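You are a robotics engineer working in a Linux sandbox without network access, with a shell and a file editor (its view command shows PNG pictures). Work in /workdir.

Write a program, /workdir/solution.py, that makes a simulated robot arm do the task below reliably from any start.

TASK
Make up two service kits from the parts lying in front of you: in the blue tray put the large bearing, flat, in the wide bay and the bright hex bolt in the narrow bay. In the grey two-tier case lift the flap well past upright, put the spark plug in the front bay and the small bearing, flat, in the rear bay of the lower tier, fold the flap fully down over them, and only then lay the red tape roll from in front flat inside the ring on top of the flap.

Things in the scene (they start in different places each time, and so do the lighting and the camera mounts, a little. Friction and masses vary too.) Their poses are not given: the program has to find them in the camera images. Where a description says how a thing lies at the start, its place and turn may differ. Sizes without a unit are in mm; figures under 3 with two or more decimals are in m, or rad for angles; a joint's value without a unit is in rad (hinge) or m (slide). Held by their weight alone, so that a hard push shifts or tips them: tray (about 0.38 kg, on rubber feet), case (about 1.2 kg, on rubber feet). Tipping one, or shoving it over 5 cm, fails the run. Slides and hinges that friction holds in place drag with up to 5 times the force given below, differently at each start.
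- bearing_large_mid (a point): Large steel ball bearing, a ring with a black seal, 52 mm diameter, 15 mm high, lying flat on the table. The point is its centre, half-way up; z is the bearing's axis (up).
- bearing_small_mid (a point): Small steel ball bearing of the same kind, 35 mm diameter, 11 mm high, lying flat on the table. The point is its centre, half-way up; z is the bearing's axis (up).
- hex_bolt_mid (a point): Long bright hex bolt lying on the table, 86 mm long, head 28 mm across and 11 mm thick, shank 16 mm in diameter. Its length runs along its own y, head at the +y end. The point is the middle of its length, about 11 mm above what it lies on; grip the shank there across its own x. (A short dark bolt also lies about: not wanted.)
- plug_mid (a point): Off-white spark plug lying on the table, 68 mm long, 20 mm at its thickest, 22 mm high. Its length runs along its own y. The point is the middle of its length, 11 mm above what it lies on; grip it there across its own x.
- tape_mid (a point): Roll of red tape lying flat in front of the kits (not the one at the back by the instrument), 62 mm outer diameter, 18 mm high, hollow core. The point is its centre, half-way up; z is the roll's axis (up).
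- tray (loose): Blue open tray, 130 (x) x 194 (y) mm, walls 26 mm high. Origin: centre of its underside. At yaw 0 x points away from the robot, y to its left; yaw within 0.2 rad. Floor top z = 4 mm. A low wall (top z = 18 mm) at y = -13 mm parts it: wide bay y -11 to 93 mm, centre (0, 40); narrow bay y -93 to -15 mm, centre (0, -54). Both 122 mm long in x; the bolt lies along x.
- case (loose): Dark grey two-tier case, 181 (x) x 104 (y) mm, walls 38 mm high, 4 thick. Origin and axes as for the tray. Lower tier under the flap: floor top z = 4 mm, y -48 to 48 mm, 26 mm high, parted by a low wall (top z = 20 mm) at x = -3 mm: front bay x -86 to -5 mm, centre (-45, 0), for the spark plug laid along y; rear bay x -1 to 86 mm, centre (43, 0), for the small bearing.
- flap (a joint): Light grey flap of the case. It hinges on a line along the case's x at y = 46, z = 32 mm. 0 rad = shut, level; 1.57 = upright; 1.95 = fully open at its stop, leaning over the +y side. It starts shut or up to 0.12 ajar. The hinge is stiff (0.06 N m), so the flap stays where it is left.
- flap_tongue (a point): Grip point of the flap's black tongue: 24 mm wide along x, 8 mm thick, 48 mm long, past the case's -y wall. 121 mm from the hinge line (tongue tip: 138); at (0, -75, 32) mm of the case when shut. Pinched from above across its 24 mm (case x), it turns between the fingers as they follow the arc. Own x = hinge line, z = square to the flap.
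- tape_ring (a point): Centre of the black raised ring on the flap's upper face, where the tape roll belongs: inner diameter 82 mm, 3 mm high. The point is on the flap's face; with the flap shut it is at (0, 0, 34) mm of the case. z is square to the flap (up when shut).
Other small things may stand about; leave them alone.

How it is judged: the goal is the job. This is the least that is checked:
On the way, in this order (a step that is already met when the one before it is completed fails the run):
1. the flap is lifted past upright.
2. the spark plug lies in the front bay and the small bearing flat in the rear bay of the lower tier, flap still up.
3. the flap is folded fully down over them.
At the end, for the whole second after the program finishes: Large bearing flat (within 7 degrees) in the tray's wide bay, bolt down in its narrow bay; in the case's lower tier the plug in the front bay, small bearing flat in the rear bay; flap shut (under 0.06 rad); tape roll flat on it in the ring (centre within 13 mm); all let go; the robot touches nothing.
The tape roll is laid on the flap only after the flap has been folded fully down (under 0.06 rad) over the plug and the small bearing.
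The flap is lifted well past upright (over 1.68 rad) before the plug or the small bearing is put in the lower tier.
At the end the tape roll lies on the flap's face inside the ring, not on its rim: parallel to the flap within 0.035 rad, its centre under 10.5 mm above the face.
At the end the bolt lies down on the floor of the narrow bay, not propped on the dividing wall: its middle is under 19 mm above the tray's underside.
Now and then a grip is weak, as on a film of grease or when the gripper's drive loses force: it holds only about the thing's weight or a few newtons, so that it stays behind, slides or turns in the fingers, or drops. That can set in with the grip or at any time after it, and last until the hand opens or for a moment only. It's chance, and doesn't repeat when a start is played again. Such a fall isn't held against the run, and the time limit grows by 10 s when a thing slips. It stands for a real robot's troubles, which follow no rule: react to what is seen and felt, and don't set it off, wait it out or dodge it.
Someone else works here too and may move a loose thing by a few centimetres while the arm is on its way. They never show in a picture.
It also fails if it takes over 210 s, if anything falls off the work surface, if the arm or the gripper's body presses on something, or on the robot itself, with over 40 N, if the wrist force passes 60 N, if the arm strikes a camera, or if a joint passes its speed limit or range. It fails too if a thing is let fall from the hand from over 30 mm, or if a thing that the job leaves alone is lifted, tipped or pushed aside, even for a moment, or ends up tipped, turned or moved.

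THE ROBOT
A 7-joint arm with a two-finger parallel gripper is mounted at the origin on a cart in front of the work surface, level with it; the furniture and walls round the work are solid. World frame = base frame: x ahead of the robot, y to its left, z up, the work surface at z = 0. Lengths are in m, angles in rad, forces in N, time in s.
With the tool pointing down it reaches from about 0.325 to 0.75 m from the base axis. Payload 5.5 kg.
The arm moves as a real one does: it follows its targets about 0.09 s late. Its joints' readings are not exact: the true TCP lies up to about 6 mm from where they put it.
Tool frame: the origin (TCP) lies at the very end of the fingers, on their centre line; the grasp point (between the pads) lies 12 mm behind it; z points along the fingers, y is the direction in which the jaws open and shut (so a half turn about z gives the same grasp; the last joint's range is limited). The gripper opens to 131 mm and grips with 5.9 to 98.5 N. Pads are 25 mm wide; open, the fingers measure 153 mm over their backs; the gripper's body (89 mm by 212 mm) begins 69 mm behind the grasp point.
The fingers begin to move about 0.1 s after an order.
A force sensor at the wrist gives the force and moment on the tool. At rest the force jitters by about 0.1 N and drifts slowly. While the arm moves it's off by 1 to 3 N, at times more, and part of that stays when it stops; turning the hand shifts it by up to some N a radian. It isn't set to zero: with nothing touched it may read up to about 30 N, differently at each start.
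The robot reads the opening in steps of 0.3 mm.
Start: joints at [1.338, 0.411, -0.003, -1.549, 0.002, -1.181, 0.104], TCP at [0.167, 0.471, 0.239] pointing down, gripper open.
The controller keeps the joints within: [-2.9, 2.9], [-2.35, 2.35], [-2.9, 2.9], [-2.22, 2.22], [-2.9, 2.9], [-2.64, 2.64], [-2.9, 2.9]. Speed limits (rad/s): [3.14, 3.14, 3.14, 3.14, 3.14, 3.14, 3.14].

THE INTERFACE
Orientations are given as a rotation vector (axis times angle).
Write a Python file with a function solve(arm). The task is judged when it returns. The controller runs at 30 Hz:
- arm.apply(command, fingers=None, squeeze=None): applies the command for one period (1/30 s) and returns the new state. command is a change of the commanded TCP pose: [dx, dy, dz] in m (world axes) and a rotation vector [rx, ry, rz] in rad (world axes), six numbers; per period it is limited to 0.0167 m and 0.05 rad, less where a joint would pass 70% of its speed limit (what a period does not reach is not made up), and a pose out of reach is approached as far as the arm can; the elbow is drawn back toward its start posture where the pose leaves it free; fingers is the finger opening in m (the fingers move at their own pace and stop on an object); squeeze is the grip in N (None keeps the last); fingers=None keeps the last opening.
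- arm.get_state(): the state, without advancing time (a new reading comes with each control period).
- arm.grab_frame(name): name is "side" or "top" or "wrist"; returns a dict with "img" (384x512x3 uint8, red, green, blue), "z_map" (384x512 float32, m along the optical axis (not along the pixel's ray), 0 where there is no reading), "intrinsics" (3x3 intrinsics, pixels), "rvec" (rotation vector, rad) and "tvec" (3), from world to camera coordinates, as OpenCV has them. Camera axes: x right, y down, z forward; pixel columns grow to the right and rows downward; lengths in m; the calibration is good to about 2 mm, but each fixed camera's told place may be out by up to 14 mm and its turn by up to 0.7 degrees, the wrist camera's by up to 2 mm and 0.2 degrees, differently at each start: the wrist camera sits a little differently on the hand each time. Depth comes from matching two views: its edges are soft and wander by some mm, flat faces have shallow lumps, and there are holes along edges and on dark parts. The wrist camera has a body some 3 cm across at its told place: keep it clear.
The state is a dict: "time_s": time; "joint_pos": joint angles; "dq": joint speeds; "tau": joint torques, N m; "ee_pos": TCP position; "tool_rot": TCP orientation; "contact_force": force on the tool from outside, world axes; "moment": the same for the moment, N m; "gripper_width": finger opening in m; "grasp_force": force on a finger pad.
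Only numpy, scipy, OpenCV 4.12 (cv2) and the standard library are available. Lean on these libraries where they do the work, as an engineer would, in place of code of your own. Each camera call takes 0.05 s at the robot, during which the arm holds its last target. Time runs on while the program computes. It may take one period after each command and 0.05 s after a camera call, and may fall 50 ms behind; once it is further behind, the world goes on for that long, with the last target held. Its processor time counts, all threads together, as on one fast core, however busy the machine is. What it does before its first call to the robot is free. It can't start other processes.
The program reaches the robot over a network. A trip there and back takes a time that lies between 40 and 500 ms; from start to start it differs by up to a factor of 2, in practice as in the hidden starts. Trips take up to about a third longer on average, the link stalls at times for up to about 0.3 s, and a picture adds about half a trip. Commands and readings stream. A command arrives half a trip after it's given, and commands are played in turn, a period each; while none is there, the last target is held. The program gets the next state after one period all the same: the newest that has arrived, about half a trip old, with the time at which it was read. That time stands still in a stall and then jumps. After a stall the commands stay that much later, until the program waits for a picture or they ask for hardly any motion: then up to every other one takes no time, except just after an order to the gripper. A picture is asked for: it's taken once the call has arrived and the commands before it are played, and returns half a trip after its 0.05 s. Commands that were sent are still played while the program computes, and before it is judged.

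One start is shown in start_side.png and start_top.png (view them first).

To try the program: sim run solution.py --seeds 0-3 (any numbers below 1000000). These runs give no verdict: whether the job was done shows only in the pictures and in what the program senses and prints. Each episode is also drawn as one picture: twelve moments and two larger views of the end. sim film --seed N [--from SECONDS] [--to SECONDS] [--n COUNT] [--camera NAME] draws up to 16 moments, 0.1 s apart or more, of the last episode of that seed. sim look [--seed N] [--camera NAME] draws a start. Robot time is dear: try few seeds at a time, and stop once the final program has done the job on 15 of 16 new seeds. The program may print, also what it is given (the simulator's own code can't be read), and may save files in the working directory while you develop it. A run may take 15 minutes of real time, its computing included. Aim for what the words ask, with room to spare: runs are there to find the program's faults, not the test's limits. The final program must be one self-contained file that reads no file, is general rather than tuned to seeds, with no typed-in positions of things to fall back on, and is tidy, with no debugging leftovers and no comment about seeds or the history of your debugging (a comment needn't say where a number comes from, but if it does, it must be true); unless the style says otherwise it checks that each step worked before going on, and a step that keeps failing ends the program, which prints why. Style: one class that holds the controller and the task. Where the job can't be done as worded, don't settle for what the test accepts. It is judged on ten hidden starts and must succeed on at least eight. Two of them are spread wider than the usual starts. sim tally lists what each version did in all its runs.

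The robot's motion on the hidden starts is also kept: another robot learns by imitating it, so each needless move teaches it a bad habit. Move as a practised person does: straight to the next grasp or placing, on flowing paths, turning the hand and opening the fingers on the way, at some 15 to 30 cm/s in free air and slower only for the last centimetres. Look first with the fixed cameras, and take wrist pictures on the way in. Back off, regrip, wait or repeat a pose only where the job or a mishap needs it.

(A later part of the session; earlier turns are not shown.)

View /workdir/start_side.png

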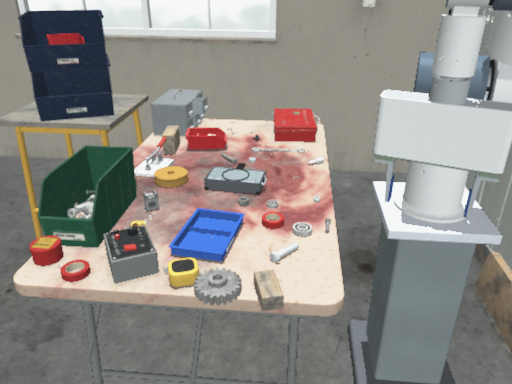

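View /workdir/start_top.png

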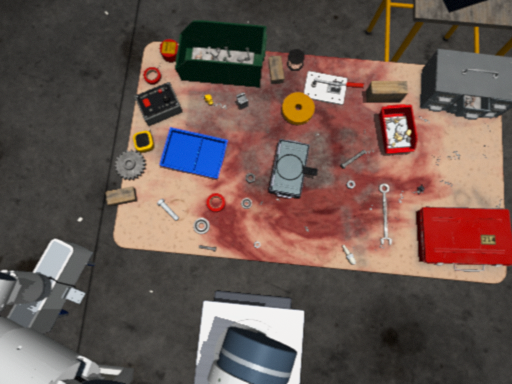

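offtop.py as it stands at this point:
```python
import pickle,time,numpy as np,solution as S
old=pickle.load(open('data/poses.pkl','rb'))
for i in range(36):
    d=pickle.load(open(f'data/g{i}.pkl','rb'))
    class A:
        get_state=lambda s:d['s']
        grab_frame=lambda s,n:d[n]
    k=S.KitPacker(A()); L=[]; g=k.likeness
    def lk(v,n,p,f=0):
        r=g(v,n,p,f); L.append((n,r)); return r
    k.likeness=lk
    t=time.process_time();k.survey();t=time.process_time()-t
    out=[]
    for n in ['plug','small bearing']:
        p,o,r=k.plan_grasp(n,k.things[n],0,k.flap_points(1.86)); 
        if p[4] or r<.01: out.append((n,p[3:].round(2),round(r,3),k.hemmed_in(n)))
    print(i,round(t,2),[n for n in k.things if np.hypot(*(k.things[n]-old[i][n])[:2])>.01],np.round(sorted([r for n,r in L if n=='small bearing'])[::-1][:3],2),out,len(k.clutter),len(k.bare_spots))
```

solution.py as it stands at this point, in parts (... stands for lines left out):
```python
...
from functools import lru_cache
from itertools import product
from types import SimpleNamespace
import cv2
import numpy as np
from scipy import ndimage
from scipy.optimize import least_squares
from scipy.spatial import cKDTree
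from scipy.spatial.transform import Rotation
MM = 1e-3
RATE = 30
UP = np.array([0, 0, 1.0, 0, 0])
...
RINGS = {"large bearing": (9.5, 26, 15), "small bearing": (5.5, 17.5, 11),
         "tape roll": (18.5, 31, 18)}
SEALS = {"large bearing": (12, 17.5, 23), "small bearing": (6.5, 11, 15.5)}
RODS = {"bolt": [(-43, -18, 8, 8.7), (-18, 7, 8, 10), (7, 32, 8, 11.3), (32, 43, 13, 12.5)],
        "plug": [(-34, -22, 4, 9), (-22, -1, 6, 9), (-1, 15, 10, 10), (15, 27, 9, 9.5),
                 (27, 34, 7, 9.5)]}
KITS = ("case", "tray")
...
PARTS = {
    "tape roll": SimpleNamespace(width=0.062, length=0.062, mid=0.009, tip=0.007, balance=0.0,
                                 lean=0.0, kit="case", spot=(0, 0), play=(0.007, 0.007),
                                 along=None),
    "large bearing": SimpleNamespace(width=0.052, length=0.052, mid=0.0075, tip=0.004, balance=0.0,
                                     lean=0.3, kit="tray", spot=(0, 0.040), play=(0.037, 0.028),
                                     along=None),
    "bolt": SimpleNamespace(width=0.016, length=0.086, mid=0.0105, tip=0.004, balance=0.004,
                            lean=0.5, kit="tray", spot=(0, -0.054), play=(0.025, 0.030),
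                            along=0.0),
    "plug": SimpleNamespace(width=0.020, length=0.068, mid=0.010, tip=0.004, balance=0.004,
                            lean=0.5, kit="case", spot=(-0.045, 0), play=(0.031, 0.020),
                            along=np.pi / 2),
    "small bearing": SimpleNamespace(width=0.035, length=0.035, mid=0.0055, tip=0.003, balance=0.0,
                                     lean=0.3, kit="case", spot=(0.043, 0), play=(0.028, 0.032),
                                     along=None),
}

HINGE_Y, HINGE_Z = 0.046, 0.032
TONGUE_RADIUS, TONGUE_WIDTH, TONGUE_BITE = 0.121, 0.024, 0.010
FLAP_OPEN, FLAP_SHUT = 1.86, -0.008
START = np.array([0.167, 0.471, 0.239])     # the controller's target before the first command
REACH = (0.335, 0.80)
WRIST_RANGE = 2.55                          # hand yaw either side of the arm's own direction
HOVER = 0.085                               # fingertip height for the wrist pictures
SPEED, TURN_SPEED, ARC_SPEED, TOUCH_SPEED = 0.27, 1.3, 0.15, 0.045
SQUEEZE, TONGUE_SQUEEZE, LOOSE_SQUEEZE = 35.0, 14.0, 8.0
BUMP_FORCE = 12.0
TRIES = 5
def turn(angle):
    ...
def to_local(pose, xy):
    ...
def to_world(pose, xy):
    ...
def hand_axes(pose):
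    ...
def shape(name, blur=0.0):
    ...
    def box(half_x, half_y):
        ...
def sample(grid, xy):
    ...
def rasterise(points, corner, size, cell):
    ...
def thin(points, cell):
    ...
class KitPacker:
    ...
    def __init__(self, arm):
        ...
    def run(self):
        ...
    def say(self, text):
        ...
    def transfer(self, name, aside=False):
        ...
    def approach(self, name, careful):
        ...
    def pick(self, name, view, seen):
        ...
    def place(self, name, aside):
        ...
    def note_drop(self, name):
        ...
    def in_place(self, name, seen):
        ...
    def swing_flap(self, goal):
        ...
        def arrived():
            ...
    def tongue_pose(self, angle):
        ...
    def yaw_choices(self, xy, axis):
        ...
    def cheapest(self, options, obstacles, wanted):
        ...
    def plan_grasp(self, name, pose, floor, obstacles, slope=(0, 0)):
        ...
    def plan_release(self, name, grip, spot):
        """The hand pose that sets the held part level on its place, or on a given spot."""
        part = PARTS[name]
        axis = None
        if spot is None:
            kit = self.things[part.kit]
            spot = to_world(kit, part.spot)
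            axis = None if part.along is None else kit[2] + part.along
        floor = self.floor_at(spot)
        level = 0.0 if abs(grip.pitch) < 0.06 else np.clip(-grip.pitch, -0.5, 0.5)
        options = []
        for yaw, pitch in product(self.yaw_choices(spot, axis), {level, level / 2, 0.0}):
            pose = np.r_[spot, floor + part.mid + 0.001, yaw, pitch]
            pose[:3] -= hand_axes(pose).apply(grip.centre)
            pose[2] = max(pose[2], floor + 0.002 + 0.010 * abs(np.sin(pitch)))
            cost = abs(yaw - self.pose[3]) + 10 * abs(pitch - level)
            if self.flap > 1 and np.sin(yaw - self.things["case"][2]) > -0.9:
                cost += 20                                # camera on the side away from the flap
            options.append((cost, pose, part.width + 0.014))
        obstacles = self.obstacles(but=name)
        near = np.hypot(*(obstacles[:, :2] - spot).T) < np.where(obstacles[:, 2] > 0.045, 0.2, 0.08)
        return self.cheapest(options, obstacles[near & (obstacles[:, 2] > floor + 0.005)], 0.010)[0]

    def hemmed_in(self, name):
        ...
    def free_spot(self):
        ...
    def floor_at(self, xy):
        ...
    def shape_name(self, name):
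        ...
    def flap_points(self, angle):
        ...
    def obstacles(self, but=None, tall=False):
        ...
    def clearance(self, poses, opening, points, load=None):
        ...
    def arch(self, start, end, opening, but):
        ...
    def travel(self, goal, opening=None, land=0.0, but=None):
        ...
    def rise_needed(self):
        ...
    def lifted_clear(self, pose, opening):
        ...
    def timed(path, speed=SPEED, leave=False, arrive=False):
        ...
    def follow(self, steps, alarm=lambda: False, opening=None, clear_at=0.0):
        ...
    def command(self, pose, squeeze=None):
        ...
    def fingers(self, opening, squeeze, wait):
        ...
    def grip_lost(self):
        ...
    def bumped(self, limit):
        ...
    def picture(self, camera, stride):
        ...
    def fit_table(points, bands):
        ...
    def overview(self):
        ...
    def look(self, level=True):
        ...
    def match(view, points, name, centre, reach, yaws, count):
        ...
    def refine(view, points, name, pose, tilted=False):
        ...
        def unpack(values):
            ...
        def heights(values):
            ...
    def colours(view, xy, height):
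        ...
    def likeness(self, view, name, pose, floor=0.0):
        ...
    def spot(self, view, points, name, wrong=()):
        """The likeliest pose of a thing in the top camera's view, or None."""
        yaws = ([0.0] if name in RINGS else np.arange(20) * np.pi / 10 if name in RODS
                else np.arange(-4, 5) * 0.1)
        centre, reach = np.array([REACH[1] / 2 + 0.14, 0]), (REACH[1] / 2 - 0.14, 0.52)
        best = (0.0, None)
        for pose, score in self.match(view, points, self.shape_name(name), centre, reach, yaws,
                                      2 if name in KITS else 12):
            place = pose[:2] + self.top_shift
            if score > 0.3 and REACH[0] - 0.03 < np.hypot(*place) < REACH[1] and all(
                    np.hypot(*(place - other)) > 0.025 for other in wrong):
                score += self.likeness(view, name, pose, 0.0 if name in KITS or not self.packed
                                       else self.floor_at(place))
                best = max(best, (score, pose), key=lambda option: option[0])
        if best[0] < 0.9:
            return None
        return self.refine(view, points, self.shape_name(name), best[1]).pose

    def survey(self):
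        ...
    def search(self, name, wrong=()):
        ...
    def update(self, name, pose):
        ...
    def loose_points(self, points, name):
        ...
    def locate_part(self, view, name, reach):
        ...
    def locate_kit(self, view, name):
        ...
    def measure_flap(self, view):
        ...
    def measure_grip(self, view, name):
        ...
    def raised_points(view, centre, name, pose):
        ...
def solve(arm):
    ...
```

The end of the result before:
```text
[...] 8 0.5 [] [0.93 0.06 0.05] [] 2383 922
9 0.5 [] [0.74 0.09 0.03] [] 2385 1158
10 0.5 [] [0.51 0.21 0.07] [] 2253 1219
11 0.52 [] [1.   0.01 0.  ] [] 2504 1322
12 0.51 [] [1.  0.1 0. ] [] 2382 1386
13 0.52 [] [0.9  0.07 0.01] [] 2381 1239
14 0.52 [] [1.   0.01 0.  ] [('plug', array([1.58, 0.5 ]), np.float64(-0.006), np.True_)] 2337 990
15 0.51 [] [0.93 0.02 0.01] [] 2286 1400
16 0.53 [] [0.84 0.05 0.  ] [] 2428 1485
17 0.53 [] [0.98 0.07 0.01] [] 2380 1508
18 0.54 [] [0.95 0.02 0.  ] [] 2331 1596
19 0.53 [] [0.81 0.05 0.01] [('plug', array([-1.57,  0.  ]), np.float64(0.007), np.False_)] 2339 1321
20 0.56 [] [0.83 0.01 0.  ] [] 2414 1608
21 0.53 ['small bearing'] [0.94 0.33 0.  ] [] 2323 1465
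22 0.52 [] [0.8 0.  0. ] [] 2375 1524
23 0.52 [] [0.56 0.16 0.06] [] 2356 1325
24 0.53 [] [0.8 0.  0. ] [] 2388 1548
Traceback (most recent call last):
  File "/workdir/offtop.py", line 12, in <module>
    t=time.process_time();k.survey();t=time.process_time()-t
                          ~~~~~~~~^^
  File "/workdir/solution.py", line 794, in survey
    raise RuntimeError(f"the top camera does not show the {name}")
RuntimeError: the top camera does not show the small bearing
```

```bash
cd /workdir; wc -l solution.py; sed -i 's/lean=0.5, kit="case"/lean=0.64, kit="case"/; s/np.clip(-grip.pitch, -0.5, 0.5)/np.clip(-grip.pitch, -0.65, 0.65)/; s/if best\[0\] < 0.9:/if best[0] < 0.7:/' solution.py; python3 offtop.py | awk 'NR==6||NR==7||NR==15||NR>25'
python3 - <<'E'
import pickle,numpy as np,solution as S,cv2
old=pickle.load(open('data/poses.pkl','rb'))
d=pickle.load(open(f'data/g25.pkl','rb'))
class A:
    get_state=lambda s:d['s']
    grab_frame=lambda s,n:d[n]
k=S.KitPacker(A());v=k.overview();p=old[25]['small bearing'];print(p,k.likeness(v,'small bearing',p))
print(k.match(v,v.points,'small bearing',p[:2],.03,[0.],2))
a=np.linspace(0,2*np.pi,16,endpoint=False);c=np.c_[np.cos(a),np.sin(a)]
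g=np.moveaxis(np.mgrid[-30:31,-30:31],0,-1)*.001+p[:2]
cv2.imwrite('o0.png',cv2.resize(k.colours(v,g,.011)[...,::-1],None,fx=5,fy=5))
E
cat solution.py devtail.py > dev.py; sim run dev.py --seeds 0
```

View /workdir/o0.png

```text
940 solution.py
5 0.52 [] [0.66 0.01 0.  ] [('plug', array([1.67, 0.32]), np.float64(0.009), np.False_)] 2325 1517
6 0.53 [] [0.56 0.04 0.01] [('plug', array([-1.59,  0.32]), np.float64(0.032), np.False_)] 2448 1410
14 0.52 [] [1.   0.01 0.  ] [('plug', array([1.58, 0.64]), np.float64(0.005), np.False_)] 2337 990
25 0.51 [] [0.12 0.11 0.09] [] 2353 1131
26 0.51 [] [0.69 0.   0.  ] [] 2453 1543
27 0.52 [] [0.72 0.   0.  ] [('plug', array([-1.56,  0.32]), np.float64(0.016), np.False_)] 2327 1561
28 0.51 [] [1.   0.07 0.  ] [('small bearing', array([1.23, 0.  ]), np.float64(0.009), np.False_)] 2365 1465
29 0.51 [] [0.88 0.21 0.  ] [] 2458 1134
30 0.51 [] [0.65 0.1  0.  ] [] 2412 1423
31 0.51 [] [0.53 0.   0.  ] [('plug', array([1.57, 0.32]), np.float64(0.032), np.False_)] 2311 1329
32 0.51 [] [1.   0.09 0.06] [] 2403 1550
33 0.5 [] [0.5  0.26 0.05] [('small bearing', array([-0.34, -0.15]), np.float64(0.012), np.False_)] 2363 1388
34 0.5 [] [0.52 0.04 0.02] [] 2402 1457
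35 0.5 [] [1. 0. 0.] [] 2349 1483
[ 0.40399377 -0.22800202  0.        ] 0.10651168934090616
[(array([ 0.40399377, -0.22800202,  0.        ]), 0.7525333166122437), (array([ 0.40799377, -0.20800202,  0.        ]), 0.3291224241256714)]
seed 0: ran (35.87 s, 0.54 s of it while the program computed)
  peaks (forces smoothed over 0.04 s; joint_speed as a share of its limit): {'wrist_N': 15.48, 'joint_speed': 0.38}
  printed:
    [  8.2 s] large bearing in place
    [ 10.9 s] no room for the fingers round the bolt
    [ 16.8 s] bolt in place
    [ 23.6 s] flap open at 1.94 rad
    [ 34.4 s] stopped: no camera shows the case
    log data/r55_528_1263_
seed 0 drawn, picture: /workdir/pics/film_38_0.png
1 run
[ WARN:0@0.238] global loadsave.cpp:1063 imwrite_ Unsupported depth image for selected encoder is fallbacked to CV_8U.
```

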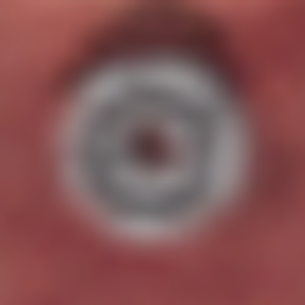

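```bash
cd /workdir; grep -v -E " likeness " data/r55_528_1263_.txt | cut -c1-220
```

View /workdir/pics/film_38_0.png

```text
  0.22 refine ['case'] -> {pose=[0.5908, 0.2041, 0.0164] lift=0.000 slope=[0.0, 0.0] score=0.962} [12ms]
  0.22 refine ['tray'] -> {pose=[0.644, -0.1001, -0.0976] lift=0.000 slope=[0.0, 0.0] score=0.639} [4ms]
  0.22 refine ['tape roll'] -> {pose=[0.3839, 0.352, 0.0] lift=0.000 slope=[0.0, 0.0] score=0.846} [4ms]
  0.22 refine ['large bearing'] -> {pose=[0.4119, 0.2602, 0.0] lift=0.000 slope=[0.0, 0.0] score=0.770} [4ms]
  0.22 refine ['bolt'] -> {pose=[0.4324, -0.2601, 2.5572] lift=0.000 slope=[0.0, 0.0] score=0.774} [8ms]
  0.22 refine ['plug'] -> {pose=[0.5126, -0.12, 1.5623] lift=0.000 slope=[0.0, 0.0] score=0.752} [4ms]
  0.22 refine ['small bearing'] -> {pose=[0.5, 0.076, 0.0] lift=0.000 slope=[0.0, 0.0] score=0.760} [4ms]
  0.22 plan_grasp ['large bearing'] -> ([0.4119, 0.2602, 0.004, 1.2308, 0.0], 0.074, 0.033) [4ms]
  0.22 arch [] -> <41> [4ms]
  2.67 look [] -> {plane=[0.0034, 0.0078, -0.0011]} [9ms]
  2.67 refine ['large bearing'] -> {pose=[0.403, 0.2636, 0.0] lift=-0.000 slope=[0.0058, 0.0097] score=0.965} [8ms]
  2.67 locate_part ['large bearing'] -> {pose=[0.403, 0.2636, 0.0] lift=-0.000 slope=[0.0058, 0.0097] score=0.965 floor=0.000} [20ms]
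  2.67 plan_grasp ['large bearing'] -> ([0.403, 0.2636, 0.004, 1.2308, 0.0], 0.074, 0.033) [4ms]
  2.67 arch ['large bearing'] -> <41> [4ms]
  4.15 plan_release ['large bearing'] -> [0.639, -0.0569, 0.009, 1.2308, 0.0] [0ms]
  4.15 arch [] -> <41> [8ms]
  6.59 look [] -> {plane=[0.0059, 0.0028, -0.0009]} [13ms]
  6.59 measure_grip ['large bearing'] -> {centre=[-0.0024, 0.0, 0.0018] pitch=0.000} [4ms]
  6.59 refine ['tray'] -> {pose=[0.6429, -0.0957, -0.0225] lift=0.000 slope=[0.0, 0.0] score=0.858} [4ms]
  6.59 locate_kit ['tray'] -> True [28ms]
  6.59 plan_release ['large bearing'] -> [0.6446, -0.0534, 0.0107, 1.2308, 0.0] [4ms]
  6.59 arch [] -> <41> [4ms]
  8.18 look [] -> {plane=[0.0029, 0.0014, 0.0009]} [7ms]
  8.18 refine ['large bearing'] -> {pose=[0.6418, -0.0534, 0.0] lift=-0.000 slope=[0.0147, 0.0066] score=0.942} [4ms]
  8.18 locate_part ['large bearing'] -> {pose=[0.6418, -0.0534, 0.0] lift=-0.000 slope=[0.0147, 0.0066] score=0.942 floor=0.004} [12ms]
  8.18 say ['large bearing in place'] -> None [0ms]
  8.18 plan_grasp ['bolt'] -> ([0.424, -0.254, 0.004, -0.5844, 0.0], 0.038, 1.000) [0ms]
  8.18 arch [] -> <41> [8ms]
 10.92 look [] -> {plane=[0.0122, -0.0011, -0.0033]} [7ms]
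 10.92 refine ['bolt'] -> {pose=[0.4306, -0.2564, 2.6165] lift=0.000 slope=[0.0165, 0.0] score=0.961} [12ms]
 10.92 locate_part ['bolt'] -> {pose=[0.4306, -0.2564, 2.6165] lift=0.000 slope=[0.0165, 0.0] score=0.961 floor=0.000} [24ms]
 10.92 plan_grasp ['bolt'] -> ([0.4288, -0.2554, 0.0092, -0.5251, -0.5], 0.038, -0.007) [0ms]
 10.92 say ['no room for the fingers round the bolt'] -> None [0ms]
 10.92 plan_grasp ['bolt'] -> ([0.4271, -0.2544, 0.004, -0.5251, 0.0], 0.038, 1.000) [0ms]
 10.92 arch [] -> <41> [0ms]
 11.72 look [] -> {plane=[0.0126, -0.001, -0.0034]} [12ms]
 11.72 refine ['bolt'] -> {pose=[0.4306, -0.2566, 2.616] lift=0.000 slope=[0.0065, 0.0] score=0.966} [16ms]
 11.72 locate_part ['bolt'] -> {pose=[0.4306, -0.2566, 2.616] lift=0.000 slope=[0.0065, 0.0] score=0.966 floor=0.000} [24ms]
 11.72 plan_grasp ['bolt'] -> ([0.4271, -0.2546, 0.0044, -0.5256, 0.0], 0.038, 1.000) [0ms]
 11.72 arch ['bolt'] -> <41> [4ms]
 13.17 plan_release ['bolt'] -> [0.6417, -0.1496, 0.009, -0.0225, 0.0] [1ms]
 13.17 arch [] -> <41> [8ms]
 15.15 look [] -> {plane=[0.0098, 0.0047, -0.0028]} [10ms]
 15.15 measure_grip ['bolt'] -> {centre=[0.0049, 0.0, 0.0068] pitch=0.000} [12ms]
 15.15 refine ['tray'] -> {pose=[0.6419, -0.0929, -0.0307] lift=0.000 slope=[0.0, 0.0] score=0.759} [8ms]
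 15.15 locate_kit ['tray'] -> True [32ms]
 15.15 plan_release ['bolt'] -> [0.6354, -0.1467, 0.0087, -0.0307, 0.0] [0ms]
 15.15 arch [] -> <41> [4ms]
 16.75 look [] -> {plane=[0.0049, 0.0024, 0.0001]} [5ms]
 16.75 refine ['bolt'] -> {pose=[0.6416, -0.144, 3.1261] lift=0.000 slope=[-0.0072, 0.0] score=0.963} [12ms]
 16.75 locate_part ['bolt'] -> {pose=[0.6416, -0.144, 3.1261] lift=0.000 slope=[-0.0072, 0.0] score=0.963 floor=0.004} [36ms]
 16.75 say ['bolt in place'] -> None [0ms]
 16.75 plan_grasp ['plug'] -> ([0.5108, -0.1123, 0.004, -1.5793, 0.0], 0.042, 1.000) [0ms]
 16.75 hemmed_in ['plug'] -> False [0ms]
 16.75 plan_grasp ['small bearing'] -> ([0.4982, 0.0796, 0.003, -0.0307, 0.0], 0.057, 0.073) [4ms]
 16.75 hemmed_in ['small bearing'] -> False [4ms]
 16.75 arch [] -> <41> [4ms]
 19.46 look [] -> {plane=[0.0143, 0.0044, -0.0064]} [8ms]
 19.46 measure_flap [] -> 0.055 [0ms]
 19.46 refine ['case'] -> {pose=[0.5868, 0.2105, 0.0728] lift=0.000 slope=[0.0, 0.0] score=0.929} [8ms]
 19.46 measure_flap [] -> 0.053 [0ms]
 19.46 locate_kit ['case'] -> True [28ms]
 19.46 arch ['case'] -> <41> [4ms]
 23.60 look [] -> {plane=[0.0071, 0.0022, -0.0021]} [8ms]
 23.60 measure_flap [] -> 1.938 [0ms]
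 23.60 say ['flap open at 1.94 rad'] -> None [0ms]
 23.60 plan_grasp ['plug'] -> ([0.5097, -0.112, 0.004, -1.5793, 0.0], 0.042, 0.031) [0ms]
 23.60 arch [] -> <41> [4ms]
 26.38 look [] -> {plane=[0.015, 0.0002, -0.0053]} [10ms]
 26.38 refine ['plug'] -> {pose=[0.5134, -0.1189, 1.5623] lift=0.001 slope=[-0.0137, 0.0] score=0.974} [12ms]
 26.38 locate_part ['plug'] -> {pose=[0.5134, -0.1189, 1.5623] lift=0.001 slope=[-0.0137, 0.0] score=0.974 floor=0.000} [20ms]
 26.38 plan_grasp ['plug'] -> ([0.5134, -0.1149, 0.004, -1.5793, 0.0], 0.042, 1.000) [0ms]
 26.38 hemmed_in ['plug'] -> False [0ms]
 26.38 plan_grasp ['plug'] -> ([0.5134, -0.1149, 0.0045, -1.5793, 0.0], 0.042, 0.031) [0ms]
 26.38 arch ['plug'] -> <41> [4ms]
 27.76 plan_release ['plug'] -> [0.5419, 0.2073, 0.009, -1.498, 0.0] [1ms]
 27.76 arch [] -> <41> [8ms]
 30.15 look [] -> {plane=[0.0133, 0.0062, -0.0059]} [11ms]
 30.15 measure_grip ['plug'] -> {centre=[0.0031, 0.0, 0.0057] pitch=0.000} [8ms]
 30.15 measure_flap [] -> 0.036 [4ms]
 30.15 refine ['case'] -> {pose=[0.5898, 0.2225, 0.0728] lift=0.000 slope=[0.0, 0.0] score=0.410} [4ms]
 30.15 locate_kit ['case'] -> False [28ms]
 30.56 arch [] -> <41> [4ms]
 34.39 say ['stopped: no camera shows the case'] -> None [0ms]
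```

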